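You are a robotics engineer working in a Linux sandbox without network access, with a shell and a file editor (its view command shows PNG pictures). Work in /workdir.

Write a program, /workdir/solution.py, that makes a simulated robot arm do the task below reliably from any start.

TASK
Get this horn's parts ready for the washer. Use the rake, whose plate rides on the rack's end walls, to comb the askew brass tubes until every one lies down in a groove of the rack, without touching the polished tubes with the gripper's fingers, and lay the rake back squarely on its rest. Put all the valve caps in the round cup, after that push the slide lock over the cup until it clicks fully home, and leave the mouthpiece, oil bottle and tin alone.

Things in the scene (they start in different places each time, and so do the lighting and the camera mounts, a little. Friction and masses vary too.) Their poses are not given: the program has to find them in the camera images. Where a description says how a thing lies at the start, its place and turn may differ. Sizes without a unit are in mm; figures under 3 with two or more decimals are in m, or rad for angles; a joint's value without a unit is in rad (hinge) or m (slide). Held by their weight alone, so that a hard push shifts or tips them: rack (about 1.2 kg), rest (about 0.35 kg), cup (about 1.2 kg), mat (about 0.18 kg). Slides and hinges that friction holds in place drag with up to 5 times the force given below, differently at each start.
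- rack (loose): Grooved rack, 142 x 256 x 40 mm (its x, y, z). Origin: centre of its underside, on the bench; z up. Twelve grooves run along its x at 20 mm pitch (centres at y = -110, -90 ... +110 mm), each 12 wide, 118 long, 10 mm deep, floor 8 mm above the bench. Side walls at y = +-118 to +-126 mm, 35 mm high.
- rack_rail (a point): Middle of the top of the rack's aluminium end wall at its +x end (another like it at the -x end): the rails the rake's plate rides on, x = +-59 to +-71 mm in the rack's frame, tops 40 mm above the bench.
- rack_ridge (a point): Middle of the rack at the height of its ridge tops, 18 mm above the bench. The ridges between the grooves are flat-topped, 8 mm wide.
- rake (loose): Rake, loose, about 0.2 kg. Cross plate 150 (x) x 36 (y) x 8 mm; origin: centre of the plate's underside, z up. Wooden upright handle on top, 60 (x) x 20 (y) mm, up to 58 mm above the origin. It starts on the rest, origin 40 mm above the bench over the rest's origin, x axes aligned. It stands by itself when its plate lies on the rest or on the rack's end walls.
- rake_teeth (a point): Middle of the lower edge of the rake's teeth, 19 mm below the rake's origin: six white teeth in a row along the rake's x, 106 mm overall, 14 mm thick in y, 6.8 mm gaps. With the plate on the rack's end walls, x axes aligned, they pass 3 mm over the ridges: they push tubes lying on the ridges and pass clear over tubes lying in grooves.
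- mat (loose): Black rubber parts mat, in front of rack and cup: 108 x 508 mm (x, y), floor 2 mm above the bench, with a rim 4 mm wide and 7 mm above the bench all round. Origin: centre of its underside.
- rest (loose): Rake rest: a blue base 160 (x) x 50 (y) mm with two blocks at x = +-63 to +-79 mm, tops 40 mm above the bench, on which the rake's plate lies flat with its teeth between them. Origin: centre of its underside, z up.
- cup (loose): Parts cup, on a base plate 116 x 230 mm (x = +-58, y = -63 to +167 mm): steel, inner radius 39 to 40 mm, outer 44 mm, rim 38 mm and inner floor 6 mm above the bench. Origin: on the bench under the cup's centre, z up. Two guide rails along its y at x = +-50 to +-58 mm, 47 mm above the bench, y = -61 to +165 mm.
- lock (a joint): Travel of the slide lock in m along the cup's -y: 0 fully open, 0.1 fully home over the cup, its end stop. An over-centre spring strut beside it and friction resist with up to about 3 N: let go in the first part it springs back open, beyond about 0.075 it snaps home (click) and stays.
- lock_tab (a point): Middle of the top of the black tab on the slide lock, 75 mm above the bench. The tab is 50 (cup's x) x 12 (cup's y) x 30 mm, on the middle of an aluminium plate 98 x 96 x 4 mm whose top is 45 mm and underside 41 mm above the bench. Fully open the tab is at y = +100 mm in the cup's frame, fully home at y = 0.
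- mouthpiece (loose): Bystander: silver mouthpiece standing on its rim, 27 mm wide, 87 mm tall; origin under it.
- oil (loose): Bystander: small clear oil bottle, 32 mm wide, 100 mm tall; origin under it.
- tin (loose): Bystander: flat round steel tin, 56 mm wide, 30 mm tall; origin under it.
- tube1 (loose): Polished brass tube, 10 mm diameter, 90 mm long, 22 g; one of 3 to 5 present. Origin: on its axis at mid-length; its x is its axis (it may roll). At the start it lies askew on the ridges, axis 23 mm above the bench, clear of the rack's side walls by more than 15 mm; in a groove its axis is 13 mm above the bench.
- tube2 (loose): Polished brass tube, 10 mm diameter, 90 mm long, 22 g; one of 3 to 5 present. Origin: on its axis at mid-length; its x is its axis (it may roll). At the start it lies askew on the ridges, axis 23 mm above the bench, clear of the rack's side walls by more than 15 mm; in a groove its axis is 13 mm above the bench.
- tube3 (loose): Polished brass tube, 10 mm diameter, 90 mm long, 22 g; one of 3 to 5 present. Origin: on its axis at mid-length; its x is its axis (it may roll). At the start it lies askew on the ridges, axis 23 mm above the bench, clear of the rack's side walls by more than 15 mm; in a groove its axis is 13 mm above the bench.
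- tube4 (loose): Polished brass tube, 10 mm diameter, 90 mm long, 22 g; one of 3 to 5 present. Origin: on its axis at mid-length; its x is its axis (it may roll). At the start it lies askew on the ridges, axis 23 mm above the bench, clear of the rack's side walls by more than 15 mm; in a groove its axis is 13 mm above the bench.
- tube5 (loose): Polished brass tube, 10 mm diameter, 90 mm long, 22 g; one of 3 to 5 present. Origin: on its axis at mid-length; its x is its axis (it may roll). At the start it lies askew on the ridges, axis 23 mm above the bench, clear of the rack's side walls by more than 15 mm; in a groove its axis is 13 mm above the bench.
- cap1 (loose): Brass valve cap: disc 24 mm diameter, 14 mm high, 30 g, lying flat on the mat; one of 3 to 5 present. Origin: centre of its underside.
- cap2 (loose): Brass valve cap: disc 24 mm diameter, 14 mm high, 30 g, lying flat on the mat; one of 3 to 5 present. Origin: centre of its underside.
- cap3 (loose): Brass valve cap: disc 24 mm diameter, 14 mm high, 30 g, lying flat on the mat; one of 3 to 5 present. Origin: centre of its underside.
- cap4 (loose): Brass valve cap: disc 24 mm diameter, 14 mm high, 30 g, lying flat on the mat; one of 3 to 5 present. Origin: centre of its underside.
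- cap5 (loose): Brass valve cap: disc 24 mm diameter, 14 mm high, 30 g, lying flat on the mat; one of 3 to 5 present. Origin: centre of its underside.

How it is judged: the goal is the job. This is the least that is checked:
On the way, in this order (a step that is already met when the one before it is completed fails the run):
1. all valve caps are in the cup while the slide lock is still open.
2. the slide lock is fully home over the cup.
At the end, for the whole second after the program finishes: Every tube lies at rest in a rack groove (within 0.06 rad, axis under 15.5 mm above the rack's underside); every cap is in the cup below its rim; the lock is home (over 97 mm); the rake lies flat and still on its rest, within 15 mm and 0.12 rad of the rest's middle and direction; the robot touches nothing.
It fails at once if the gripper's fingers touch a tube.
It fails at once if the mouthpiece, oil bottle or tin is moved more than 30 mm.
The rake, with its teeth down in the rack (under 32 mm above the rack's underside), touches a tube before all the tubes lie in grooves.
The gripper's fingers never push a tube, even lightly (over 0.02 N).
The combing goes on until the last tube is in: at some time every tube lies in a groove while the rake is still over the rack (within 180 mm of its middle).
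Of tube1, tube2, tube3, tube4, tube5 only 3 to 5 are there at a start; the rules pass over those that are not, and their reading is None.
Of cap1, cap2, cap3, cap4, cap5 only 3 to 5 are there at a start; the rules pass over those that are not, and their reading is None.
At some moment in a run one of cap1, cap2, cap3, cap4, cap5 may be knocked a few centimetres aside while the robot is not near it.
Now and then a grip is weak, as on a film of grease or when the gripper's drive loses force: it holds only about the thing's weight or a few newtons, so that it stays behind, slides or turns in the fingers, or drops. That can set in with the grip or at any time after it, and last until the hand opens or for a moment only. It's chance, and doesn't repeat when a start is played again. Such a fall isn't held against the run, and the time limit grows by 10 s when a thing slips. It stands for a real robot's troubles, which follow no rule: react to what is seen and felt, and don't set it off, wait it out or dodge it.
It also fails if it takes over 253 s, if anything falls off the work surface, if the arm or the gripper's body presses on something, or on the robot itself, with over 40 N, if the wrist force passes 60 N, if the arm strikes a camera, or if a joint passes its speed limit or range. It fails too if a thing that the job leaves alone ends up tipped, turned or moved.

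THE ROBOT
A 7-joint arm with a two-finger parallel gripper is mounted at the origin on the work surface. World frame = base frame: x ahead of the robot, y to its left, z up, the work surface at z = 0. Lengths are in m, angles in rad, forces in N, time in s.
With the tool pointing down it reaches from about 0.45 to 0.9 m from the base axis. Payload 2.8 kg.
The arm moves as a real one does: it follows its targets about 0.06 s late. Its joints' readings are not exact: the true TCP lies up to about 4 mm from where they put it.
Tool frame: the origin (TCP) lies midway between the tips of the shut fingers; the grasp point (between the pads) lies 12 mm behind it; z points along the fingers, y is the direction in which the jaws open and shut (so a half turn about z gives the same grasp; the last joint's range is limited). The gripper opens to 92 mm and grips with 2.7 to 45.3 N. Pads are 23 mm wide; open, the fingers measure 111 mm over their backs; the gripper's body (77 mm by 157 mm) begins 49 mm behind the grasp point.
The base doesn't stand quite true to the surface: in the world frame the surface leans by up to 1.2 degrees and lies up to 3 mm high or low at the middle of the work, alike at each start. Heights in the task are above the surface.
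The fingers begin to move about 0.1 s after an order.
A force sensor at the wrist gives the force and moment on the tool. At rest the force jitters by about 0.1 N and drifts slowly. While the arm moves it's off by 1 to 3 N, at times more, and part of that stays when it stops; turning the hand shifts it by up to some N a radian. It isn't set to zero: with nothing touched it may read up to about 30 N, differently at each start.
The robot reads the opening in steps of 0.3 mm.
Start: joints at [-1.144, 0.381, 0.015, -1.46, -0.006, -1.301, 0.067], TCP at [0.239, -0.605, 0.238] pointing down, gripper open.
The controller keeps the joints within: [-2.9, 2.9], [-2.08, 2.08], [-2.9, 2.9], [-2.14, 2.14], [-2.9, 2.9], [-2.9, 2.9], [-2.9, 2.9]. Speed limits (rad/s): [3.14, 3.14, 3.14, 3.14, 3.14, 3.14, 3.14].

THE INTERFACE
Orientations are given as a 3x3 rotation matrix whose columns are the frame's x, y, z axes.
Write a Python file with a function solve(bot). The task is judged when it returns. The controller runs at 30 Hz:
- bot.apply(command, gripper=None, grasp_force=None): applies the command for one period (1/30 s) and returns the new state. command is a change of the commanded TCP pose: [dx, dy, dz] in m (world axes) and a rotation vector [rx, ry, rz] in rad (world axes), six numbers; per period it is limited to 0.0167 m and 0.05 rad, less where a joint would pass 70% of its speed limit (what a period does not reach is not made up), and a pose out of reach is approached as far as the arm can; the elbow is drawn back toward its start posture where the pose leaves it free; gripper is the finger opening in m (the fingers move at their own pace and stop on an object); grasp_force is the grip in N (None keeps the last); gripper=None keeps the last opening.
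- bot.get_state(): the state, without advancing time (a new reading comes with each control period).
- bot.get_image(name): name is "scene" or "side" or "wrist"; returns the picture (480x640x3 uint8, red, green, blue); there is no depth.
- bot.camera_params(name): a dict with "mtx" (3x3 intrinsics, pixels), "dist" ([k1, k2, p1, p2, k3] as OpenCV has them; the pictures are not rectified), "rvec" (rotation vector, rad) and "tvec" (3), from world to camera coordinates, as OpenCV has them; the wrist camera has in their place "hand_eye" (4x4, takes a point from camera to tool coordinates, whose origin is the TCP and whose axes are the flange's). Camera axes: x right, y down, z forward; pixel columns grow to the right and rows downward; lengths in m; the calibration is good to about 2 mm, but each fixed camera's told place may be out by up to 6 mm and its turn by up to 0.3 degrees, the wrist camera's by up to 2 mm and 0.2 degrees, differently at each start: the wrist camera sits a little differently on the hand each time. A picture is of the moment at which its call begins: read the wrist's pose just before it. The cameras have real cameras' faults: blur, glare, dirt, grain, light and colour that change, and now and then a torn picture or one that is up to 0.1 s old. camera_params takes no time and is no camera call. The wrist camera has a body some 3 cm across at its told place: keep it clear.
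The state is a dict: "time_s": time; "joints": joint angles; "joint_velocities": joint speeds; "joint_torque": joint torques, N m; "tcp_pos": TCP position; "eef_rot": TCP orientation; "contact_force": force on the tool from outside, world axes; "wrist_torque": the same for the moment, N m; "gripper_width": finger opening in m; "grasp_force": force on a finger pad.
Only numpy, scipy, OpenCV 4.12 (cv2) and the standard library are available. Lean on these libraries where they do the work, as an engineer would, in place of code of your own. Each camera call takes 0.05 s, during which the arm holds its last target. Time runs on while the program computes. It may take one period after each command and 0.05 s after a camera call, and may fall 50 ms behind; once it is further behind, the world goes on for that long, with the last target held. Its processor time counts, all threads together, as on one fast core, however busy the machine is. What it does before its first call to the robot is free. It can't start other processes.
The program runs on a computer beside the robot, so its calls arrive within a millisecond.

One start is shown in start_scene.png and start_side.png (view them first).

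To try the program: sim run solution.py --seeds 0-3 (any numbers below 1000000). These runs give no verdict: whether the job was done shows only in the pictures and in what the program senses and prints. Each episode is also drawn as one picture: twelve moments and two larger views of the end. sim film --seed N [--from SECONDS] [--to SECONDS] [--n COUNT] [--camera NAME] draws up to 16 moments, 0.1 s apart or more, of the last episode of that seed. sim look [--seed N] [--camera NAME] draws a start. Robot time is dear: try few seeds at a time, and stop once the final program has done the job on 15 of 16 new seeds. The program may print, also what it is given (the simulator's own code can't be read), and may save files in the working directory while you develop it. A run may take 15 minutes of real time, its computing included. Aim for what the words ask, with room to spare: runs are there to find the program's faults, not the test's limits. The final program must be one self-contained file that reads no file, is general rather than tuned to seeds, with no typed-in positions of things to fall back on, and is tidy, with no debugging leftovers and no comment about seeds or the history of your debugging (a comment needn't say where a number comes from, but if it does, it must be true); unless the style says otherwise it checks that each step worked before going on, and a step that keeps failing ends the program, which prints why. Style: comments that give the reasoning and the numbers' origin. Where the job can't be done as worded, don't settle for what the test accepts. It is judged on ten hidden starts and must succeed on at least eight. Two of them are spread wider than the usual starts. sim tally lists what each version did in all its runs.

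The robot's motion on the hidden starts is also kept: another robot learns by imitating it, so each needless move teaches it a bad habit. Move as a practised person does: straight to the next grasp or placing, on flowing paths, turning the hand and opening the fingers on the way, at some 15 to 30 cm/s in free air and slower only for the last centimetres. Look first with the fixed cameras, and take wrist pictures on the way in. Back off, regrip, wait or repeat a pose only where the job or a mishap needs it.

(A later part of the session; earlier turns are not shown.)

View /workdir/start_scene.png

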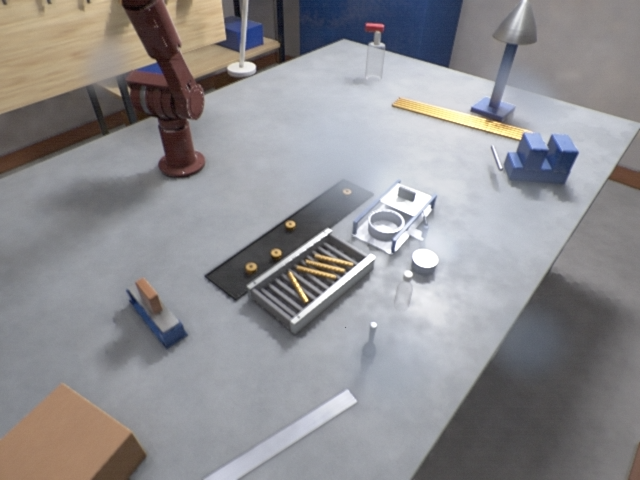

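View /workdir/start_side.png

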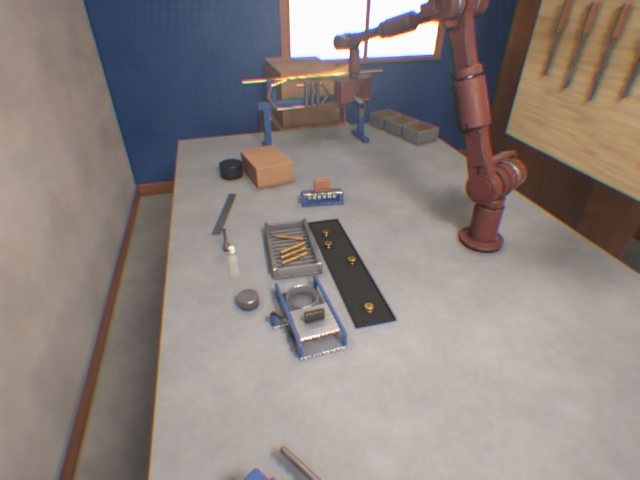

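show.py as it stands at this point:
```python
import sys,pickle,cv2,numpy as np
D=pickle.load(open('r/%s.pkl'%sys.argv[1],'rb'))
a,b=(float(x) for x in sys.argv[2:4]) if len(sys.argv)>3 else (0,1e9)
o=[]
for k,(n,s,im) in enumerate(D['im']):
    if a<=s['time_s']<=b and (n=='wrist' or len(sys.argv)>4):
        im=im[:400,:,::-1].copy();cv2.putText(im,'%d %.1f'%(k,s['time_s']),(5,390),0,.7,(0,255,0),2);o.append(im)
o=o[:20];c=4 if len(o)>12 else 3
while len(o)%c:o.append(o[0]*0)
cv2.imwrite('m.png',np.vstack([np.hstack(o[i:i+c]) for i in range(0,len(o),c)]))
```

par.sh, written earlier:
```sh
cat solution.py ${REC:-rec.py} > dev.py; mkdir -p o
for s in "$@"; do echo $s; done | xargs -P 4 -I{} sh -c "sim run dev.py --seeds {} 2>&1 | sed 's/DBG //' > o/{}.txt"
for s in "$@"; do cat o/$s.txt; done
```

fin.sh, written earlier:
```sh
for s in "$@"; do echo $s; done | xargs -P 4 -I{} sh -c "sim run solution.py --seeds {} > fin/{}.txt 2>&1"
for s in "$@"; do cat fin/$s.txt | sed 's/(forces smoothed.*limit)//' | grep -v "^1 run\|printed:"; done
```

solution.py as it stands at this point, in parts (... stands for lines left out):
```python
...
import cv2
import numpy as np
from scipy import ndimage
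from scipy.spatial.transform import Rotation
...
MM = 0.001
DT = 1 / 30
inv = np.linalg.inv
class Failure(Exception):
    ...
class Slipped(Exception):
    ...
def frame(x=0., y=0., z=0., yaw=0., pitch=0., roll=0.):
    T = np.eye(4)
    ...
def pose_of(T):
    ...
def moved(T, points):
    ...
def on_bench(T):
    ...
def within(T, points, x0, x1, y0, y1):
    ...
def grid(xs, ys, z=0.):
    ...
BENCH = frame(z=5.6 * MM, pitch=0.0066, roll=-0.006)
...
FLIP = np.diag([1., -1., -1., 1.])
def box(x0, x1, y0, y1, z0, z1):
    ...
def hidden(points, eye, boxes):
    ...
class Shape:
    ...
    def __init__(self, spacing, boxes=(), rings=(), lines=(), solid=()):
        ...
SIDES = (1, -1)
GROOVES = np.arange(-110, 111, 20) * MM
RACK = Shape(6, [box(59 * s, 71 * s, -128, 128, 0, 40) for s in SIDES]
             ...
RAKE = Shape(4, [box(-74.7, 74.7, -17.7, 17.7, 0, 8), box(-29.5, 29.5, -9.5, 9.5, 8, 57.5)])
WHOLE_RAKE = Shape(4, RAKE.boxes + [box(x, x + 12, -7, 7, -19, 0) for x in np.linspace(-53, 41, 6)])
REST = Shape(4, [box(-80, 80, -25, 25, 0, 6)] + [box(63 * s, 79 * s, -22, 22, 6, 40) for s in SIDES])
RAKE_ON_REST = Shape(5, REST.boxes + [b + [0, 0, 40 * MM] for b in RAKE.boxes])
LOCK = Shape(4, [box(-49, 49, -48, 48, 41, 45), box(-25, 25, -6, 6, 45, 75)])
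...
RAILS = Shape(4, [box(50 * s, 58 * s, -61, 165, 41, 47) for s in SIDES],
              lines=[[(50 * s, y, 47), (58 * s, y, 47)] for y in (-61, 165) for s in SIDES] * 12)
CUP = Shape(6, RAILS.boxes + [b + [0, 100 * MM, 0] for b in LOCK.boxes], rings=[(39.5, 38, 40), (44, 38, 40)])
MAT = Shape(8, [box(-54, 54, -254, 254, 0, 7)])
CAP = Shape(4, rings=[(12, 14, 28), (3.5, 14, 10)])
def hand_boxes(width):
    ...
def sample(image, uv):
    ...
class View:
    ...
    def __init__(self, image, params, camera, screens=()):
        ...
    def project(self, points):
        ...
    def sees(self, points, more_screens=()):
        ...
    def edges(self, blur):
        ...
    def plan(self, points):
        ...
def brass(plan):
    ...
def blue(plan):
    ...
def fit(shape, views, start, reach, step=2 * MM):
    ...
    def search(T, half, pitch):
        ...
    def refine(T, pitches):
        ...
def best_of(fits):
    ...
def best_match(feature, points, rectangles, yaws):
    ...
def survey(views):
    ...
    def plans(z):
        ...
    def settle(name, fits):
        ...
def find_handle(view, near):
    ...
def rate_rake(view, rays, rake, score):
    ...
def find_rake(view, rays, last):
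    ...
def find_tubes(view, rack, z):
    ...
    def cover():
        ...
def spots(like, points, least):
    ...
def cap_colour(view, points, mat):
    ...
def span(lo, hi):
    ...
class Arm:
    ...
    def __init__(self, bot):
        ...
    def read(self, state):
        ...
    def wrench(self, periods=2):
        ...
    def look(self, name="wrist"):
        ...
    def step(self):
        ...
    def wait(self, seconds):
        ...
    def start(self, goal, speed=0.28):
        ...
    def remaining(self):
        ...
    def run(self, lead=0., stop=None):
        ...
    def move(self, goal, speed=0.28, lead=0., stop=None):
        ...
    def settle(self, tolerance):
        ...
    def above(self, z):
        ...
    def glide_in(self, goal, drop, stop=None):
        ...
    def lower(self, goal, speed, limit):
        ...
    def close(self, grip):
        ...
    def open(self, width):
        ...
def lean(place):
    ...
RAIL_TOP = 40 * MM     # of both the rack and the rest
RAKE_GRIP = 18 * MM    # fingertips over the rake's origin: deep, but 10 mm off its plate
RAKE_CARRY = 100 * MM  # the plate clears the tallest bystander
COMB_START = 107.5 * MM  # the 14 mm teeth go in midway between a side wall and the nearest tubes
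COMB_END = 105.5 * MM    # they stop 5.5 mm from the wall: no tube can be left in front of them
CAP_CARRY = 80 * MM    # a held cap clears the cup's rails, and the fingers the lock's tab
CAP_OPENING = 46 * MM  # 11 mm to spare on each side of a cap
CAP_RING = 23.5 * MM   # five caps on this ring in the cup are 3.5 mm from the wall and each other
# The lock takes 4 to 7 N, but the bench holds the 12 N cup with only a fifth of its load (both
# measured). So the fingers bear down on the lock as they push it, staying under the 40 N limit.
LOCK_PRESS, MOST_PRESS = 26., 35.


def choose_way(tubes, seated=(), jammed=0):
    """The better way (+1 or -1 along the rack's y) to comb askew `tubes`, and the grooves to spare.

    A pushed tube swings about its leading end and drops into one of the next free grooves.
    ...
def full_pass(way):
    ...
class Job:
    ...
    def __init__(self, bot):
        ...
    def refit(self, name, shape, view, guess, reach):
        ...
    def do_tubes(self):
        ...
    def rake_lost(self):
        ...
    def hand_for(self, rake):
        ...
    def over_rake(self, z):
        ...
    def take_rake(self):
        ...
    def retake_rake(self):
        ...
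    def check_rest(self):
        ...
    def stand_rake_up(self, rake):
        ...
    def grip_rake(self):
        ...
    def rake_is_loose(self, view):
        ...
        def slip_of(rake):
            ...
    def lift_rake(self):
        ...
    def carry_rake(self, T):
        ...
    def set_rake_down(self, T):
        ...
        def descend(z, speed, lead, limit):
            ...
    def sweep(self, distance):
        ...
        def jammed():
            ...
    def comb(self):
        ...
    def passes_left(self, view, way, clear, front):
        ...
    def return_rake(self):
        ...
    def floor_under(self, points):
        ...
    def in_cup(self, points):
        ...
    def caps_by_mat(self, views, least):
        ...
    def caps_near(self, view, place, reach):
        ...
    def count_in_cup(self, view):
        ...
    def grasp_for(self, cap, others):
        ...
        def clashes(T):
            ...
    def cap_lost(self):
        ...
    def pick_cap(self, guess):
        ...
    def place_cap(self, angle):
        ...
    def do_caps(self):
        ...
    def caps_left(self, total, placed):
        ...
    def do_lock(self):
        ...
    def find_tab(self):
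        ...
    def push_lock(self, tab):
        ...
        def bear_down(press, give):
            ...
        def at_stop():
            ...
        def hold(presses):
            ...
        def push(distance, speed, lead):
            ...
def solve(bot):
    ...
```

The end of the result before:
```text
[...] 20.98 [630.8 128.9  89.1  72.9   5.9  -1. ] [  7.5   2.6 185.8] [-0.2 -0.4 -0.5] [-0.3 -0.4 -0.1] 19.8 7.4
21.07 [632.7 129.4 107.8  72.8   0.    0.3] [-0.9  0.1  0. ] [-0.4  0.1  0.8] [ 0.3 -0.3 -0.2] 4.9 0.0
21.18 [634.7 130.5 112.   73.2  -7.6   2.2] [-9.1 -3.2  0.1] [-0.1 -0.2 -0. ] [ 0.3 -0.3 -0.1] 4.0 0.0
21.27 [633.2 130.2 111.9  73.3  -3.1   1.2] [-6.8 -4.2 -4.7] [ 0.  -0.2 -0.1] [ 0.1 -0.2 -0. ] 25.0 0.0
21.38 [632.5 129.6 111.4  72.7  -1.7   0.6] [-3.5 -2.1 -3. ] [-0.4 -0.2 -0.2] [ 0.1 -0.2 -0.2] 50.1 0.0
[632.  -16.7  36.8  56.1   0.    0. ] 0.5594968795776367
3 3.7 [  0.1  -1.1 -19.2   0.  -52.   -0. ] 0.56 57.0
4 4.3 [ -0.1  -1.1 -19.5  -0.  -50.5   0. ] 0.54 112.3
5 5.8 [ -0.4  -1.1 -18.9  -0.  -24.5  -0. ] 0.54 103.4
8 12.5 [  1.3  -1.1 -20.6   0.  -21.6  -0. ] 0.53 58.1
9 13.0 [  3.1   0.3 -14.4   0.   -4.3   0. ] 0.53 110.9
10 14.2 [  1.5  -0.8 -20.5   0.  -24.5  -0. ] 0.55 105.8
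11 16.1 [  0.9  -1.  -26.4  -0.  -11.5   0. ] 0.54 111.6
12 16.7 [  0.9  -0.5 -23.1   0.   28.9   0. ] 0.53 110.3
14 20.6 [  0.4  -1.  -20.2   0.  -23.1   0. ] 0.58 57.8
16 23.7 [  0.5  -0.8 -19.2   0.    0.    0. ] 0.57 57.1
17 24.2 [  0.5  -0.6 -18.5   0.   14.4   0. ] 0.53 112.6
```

```bash
cd /workdir && python3 - <<'E'
s=open('solution.py').read()
a='''# The lock takes 4 to 7 N, but the bench holds the 12 N cup with only a fifth of its load (both
# measured). So the fingers bear down on the lock as they push it, staying under the 40 N limit.
'''
assert a in s
s=s.replace(a,'''# The lock takes 4 to 7 N, but the bench holds the 12 N cup with as little as a fifth of its load
# (both measured). So the fingers bear down on the lock as they push it, staying under 40 N.
''')
open('solution.py','w').write(s)
E
sh fin.sh 200 201 202 203 204 205 206 207
```

```text
seed 200: ran (50.53 s, 0.25 s of it while the program computed)
  peaks : {'wrist_N': 6.82, 'joint_speed': 0.28}
    No cap to grip where one was expected; the last check will look for it.
    No cap to grip where one was expected; the last check will look for it.
    No cap to grip where one was expected; the last check will look for it.
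    No cap to grip where one was expected; the last check will look for it.
    No cap to grip where one was expected; the last check will look for it.
    No cap to grip where one was expected; the last check will look for it.
    No cap to grip where one was expected; the last check will look for it.
    No cap to grip where one was expected; the last check will look for it.
    No cap to grip where one was expected; the last check will look for it.
    Stopped: a cap keeps escaping the fingers.
seed 200 drawn, picture: /workdir/pics/film_71_200.png
seed 201: ran (42.39 s, 0.28 s of it while the program computed)
  peaks : {'wrist_N': 30.19, 'joint_speed': 0.22}
    Done: tubes in their grooves, rake on its rest, caps in the cup, lock home.
seed 201 drawn, picture: /workdir/pics/film_72_201.png
seed 202: ran (37.47 s, 0.25 s of it while the program computed)
  peaks : {'wrist_N': 26.98, 'joint_speed': 0.23}
    Done: tubes in their grooves, rake on its rest, caps in the cup, lock home.
seed 202 drawn, picture: /workdir/pics/film_69_202.png
seed 203: ran (44.24 s, 0.26 s of it while the program computed)
  peaks : {'wrist_N': 27.02, 'joint_speed': 0.27}
    Done: tubes in their grooves, rake on its rest, caps in the cup, lock home.
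seed 203 drawn, picture: /workdir/pics/film_70_203.png
seed 204: ran (40.4 s, 0.28 s of it while the program computed)
  peaks : {'wrist_N': 27.61, 'joint_speed': 0.26}
    Done: tubes in their grooves, rake on its rest, caps in the cup, lock home.
seed 204 drawn, picture: /workdir/pics/film_73_204.png
seed 205: ran (37.33 s, 0.31 s of it while the program computed)
  peaks : {'wrist_N': 27.98, 'joint_speed': 0.22}
    Done: tubes in their grooves, rake on its rest, caps in the cup, lock home.
seed 205 drawn, picture: /workdir/pics/film_74_205.png
seed 206: ran (47.69 s, 0.28 s of it while the program computed)
  peaks : {'wrist_N': 26.73, 'joint_speed': 0.26}
    Done: tubes in their grooves, rake on its rest, caps in the cup, lock home.
seed 206 drawn, picture: /workdir/pics/film_75_206.png
seed 207: ran (47.23 s, 0.44 s of it while the program computed)
  peaks : {'wrist_N': 26.52, 'joint_speed': 0.23}
    Done: tubes in their grooves, rake on its rest, caps in the cup, lock home.
seed 207 drawn, picture: /workdir/pics/film_76_207.png
```

View /workdir/pics/film_71_200.png

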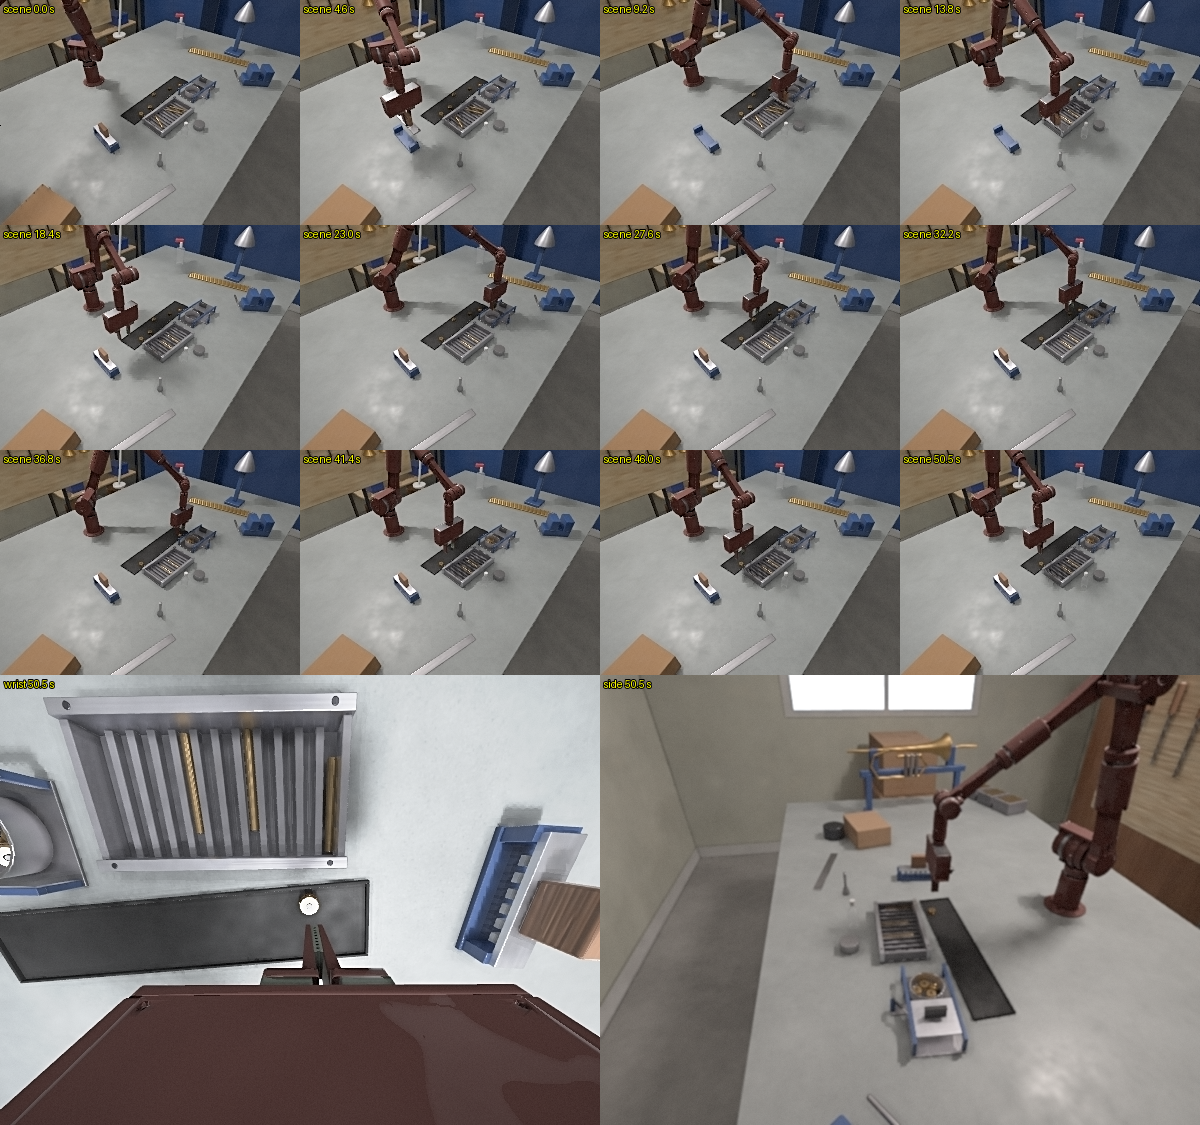

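```bash
cd /workdir && cat >> dbg.py <<'E'
_wrap(Job,'caps_near',lambda s,a,r:(np.array(a[1])*1e3,np.array(r).ravel()*1e3,_pk.dump((s.mat,s.cup,s.rest,s.rack),open('/workdir/keep/scene.pkl','wb'))))
E
cat rec.py dbg.py > rec2.py; REC=rec2.py sh par.sh 200 | sed 's/array//g; s/np.[A-Za-z0-9]*_*//g' | cut -c1-170; K=$(grep -o 'key [0-9]*' o/200.txt | cut -c5-); cp r/$K.pkl keep/s200.pkl; python3 show.py $K 15 46
```

View /workdir/m.png

```text
seed 200: ran (50.52 s, 0.27 s of it while the program computed)
  peaks (forces smoothed over 0.04 s; joint_speed as a share of its limit): {'wrist_N': 6.66, 'joint_speed': 0.28}
  printed:
    refit t=2.5 ('rake', ([ -6.2, -10.5,  -4. ,  16.9]))
    rake_is_loose t=4.2 (False, ([0.1, 0. , 0. ]))
    rake_is_loose t=6.5 (False, ([-0., -0.,  0.]))
    refit t=6.5 ('rack', ([ 4.2, -0.1, -1.6, 12.2]))
    set_rake_down t=7.0 (, ([ 0.5,  3.7, 53.2]))
    sweep t=7.6 True
    rake_is_loose t=8.1 (False, ([-0.2,  0. ,  0. ]))
    rake_is_loose t=8.6 (False, ([-0.,  0.,  0.]))
    refit t=8.6 ('rack', ([ 0. , -0.3, -2. , -2. ]))
    set_rake_down t=9.8 (, ([ 0.8, -1.8, 39.6]))
    sweep t=13.8 True
    rake_is_loose t=14.4 (False, ([-0.3,  0. ,  0. ]))
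    refit t=14.4 ('rack', ([-1.7,  1. , -2.4,  0. ]))
    rake_is_loose t=15.9 (False, ([0.2, 0. , 0. ]))
    set_rake_down t=16.8 (, ([-0.3,  0.2, 39.9]))
    caps_near t=19.2 (([462.6, -41.2,  10. ]), ([464.6,  30.8,  11. ]), None)
    refit t=23.0 ('cup', ([ 2.7,  4.6, -2.6,  0. ]))
    caps_near t=25.9 (([462.6, -41.2,  10. ]), ([], dtype=float64), None)
    No cap to grip where one was expected; the last check will look for it.
    caps_near t=27.3 (([407.1, 131. ,  10. ]), ([409.1, 135. ,  11. ]), None)
    refit t=30.1 ('cup', ([-0.3,  0.3, -2. ,  4.5]))
    caps_near t=31.9 (([445.4, 236.9,  10. ]), ([447.4, 242.9,  11. , 467.4, 318.9,  11. ]), None)
    refit t=34.4 ('cup', ([-0.2,  0. , -2.6,  0. ]))
    caps_near t=36.4 (([463.6, 316.8,  10. ]), ([467.6, 322.8,  11. ]), None)
    refit t=38.9 ('cup', ([ 0.2, -0.2, -2.6,  2.2]))
    caps_near t=40.0 (([577.5, 291.1,   0. ]), ([], dtype=float64), None)
    caps_near t=42.0 (([458.7, -39.2,  10. ]), ([], dtype=float64), None)
    No cap to grip where one was expected; the last check will look for it.
    caps_near t=42.4 (([577.5, 291.1,   0. ]), ([], dtype=float64), None)
    caps_near t=42.9 (([462.6, -41.2,  10. ]), ([], dtype=float64), None)
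    No cap to grip where one was expected; the last check will look for it.
    caps_near t=43.3 (([577.5, 291.1,   0. ]), ([], dtype=float64), None)
    caps_near t=43.9 (([462.6, -41.2,  10. ]), ([], dtype=float64), None)
    No cap to grip where one was expected; the last check will look for it.
    caps_near t=44.3 (([577.5, 291.1,   0. ]), ([], dtype=float64), None)
    caps_near t=44.9 (([462.6, -41.2,  10. ]), ([], dtype=float64), None)
    No cap to grip where one was expected; the last check will look for it.
    caps_near t=45.2 (([577.5, 291.1,   0. ]), ([], dtype=float64), None)
    caps_near t=45.8 (([462.6, -41.2,  10. ]), ([], dtype=float64), None)
    No cap to grip where one was expected; the last check will look for it.
    caps_near t=46.2 (([577.5, 291.1,   0. ]), ([], dtype=float64), None)
    caps_near t=46.8 (([462.6, -41.2,  10. ]), ([], dtype=float64), None)
    No cap to grip where one was expected; the last check will look for it.
    caps_near t=47.2 (([577.5, 291.1,   0. ]), ([], dtype=float64), None)
    caps_near t=47.8 (([462.6, -41.2,  10. ]), ([], dtype=float64), None)
    No cap to grip where one was expected; the last check will look for it.
    caps_near t=48.1 (([577.5, 291.1,   0. ]), ([], dtype=float64), None)
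    caps_near t=48.7 (([462.6, -41.2,  10. ]), ([], dtype=float64), None)
    No cap to grip where one was expected; the last check will look for it.
    caps_near t=49.1 (([577.5, 291.1,   0. ]), ([], dtype=float64), None)
    Stopped: a cap keeps escaping the fingers.
    key 3760125
seed 200 drawn, picture: /workdir/pics/film_77_200.png
1 run
```

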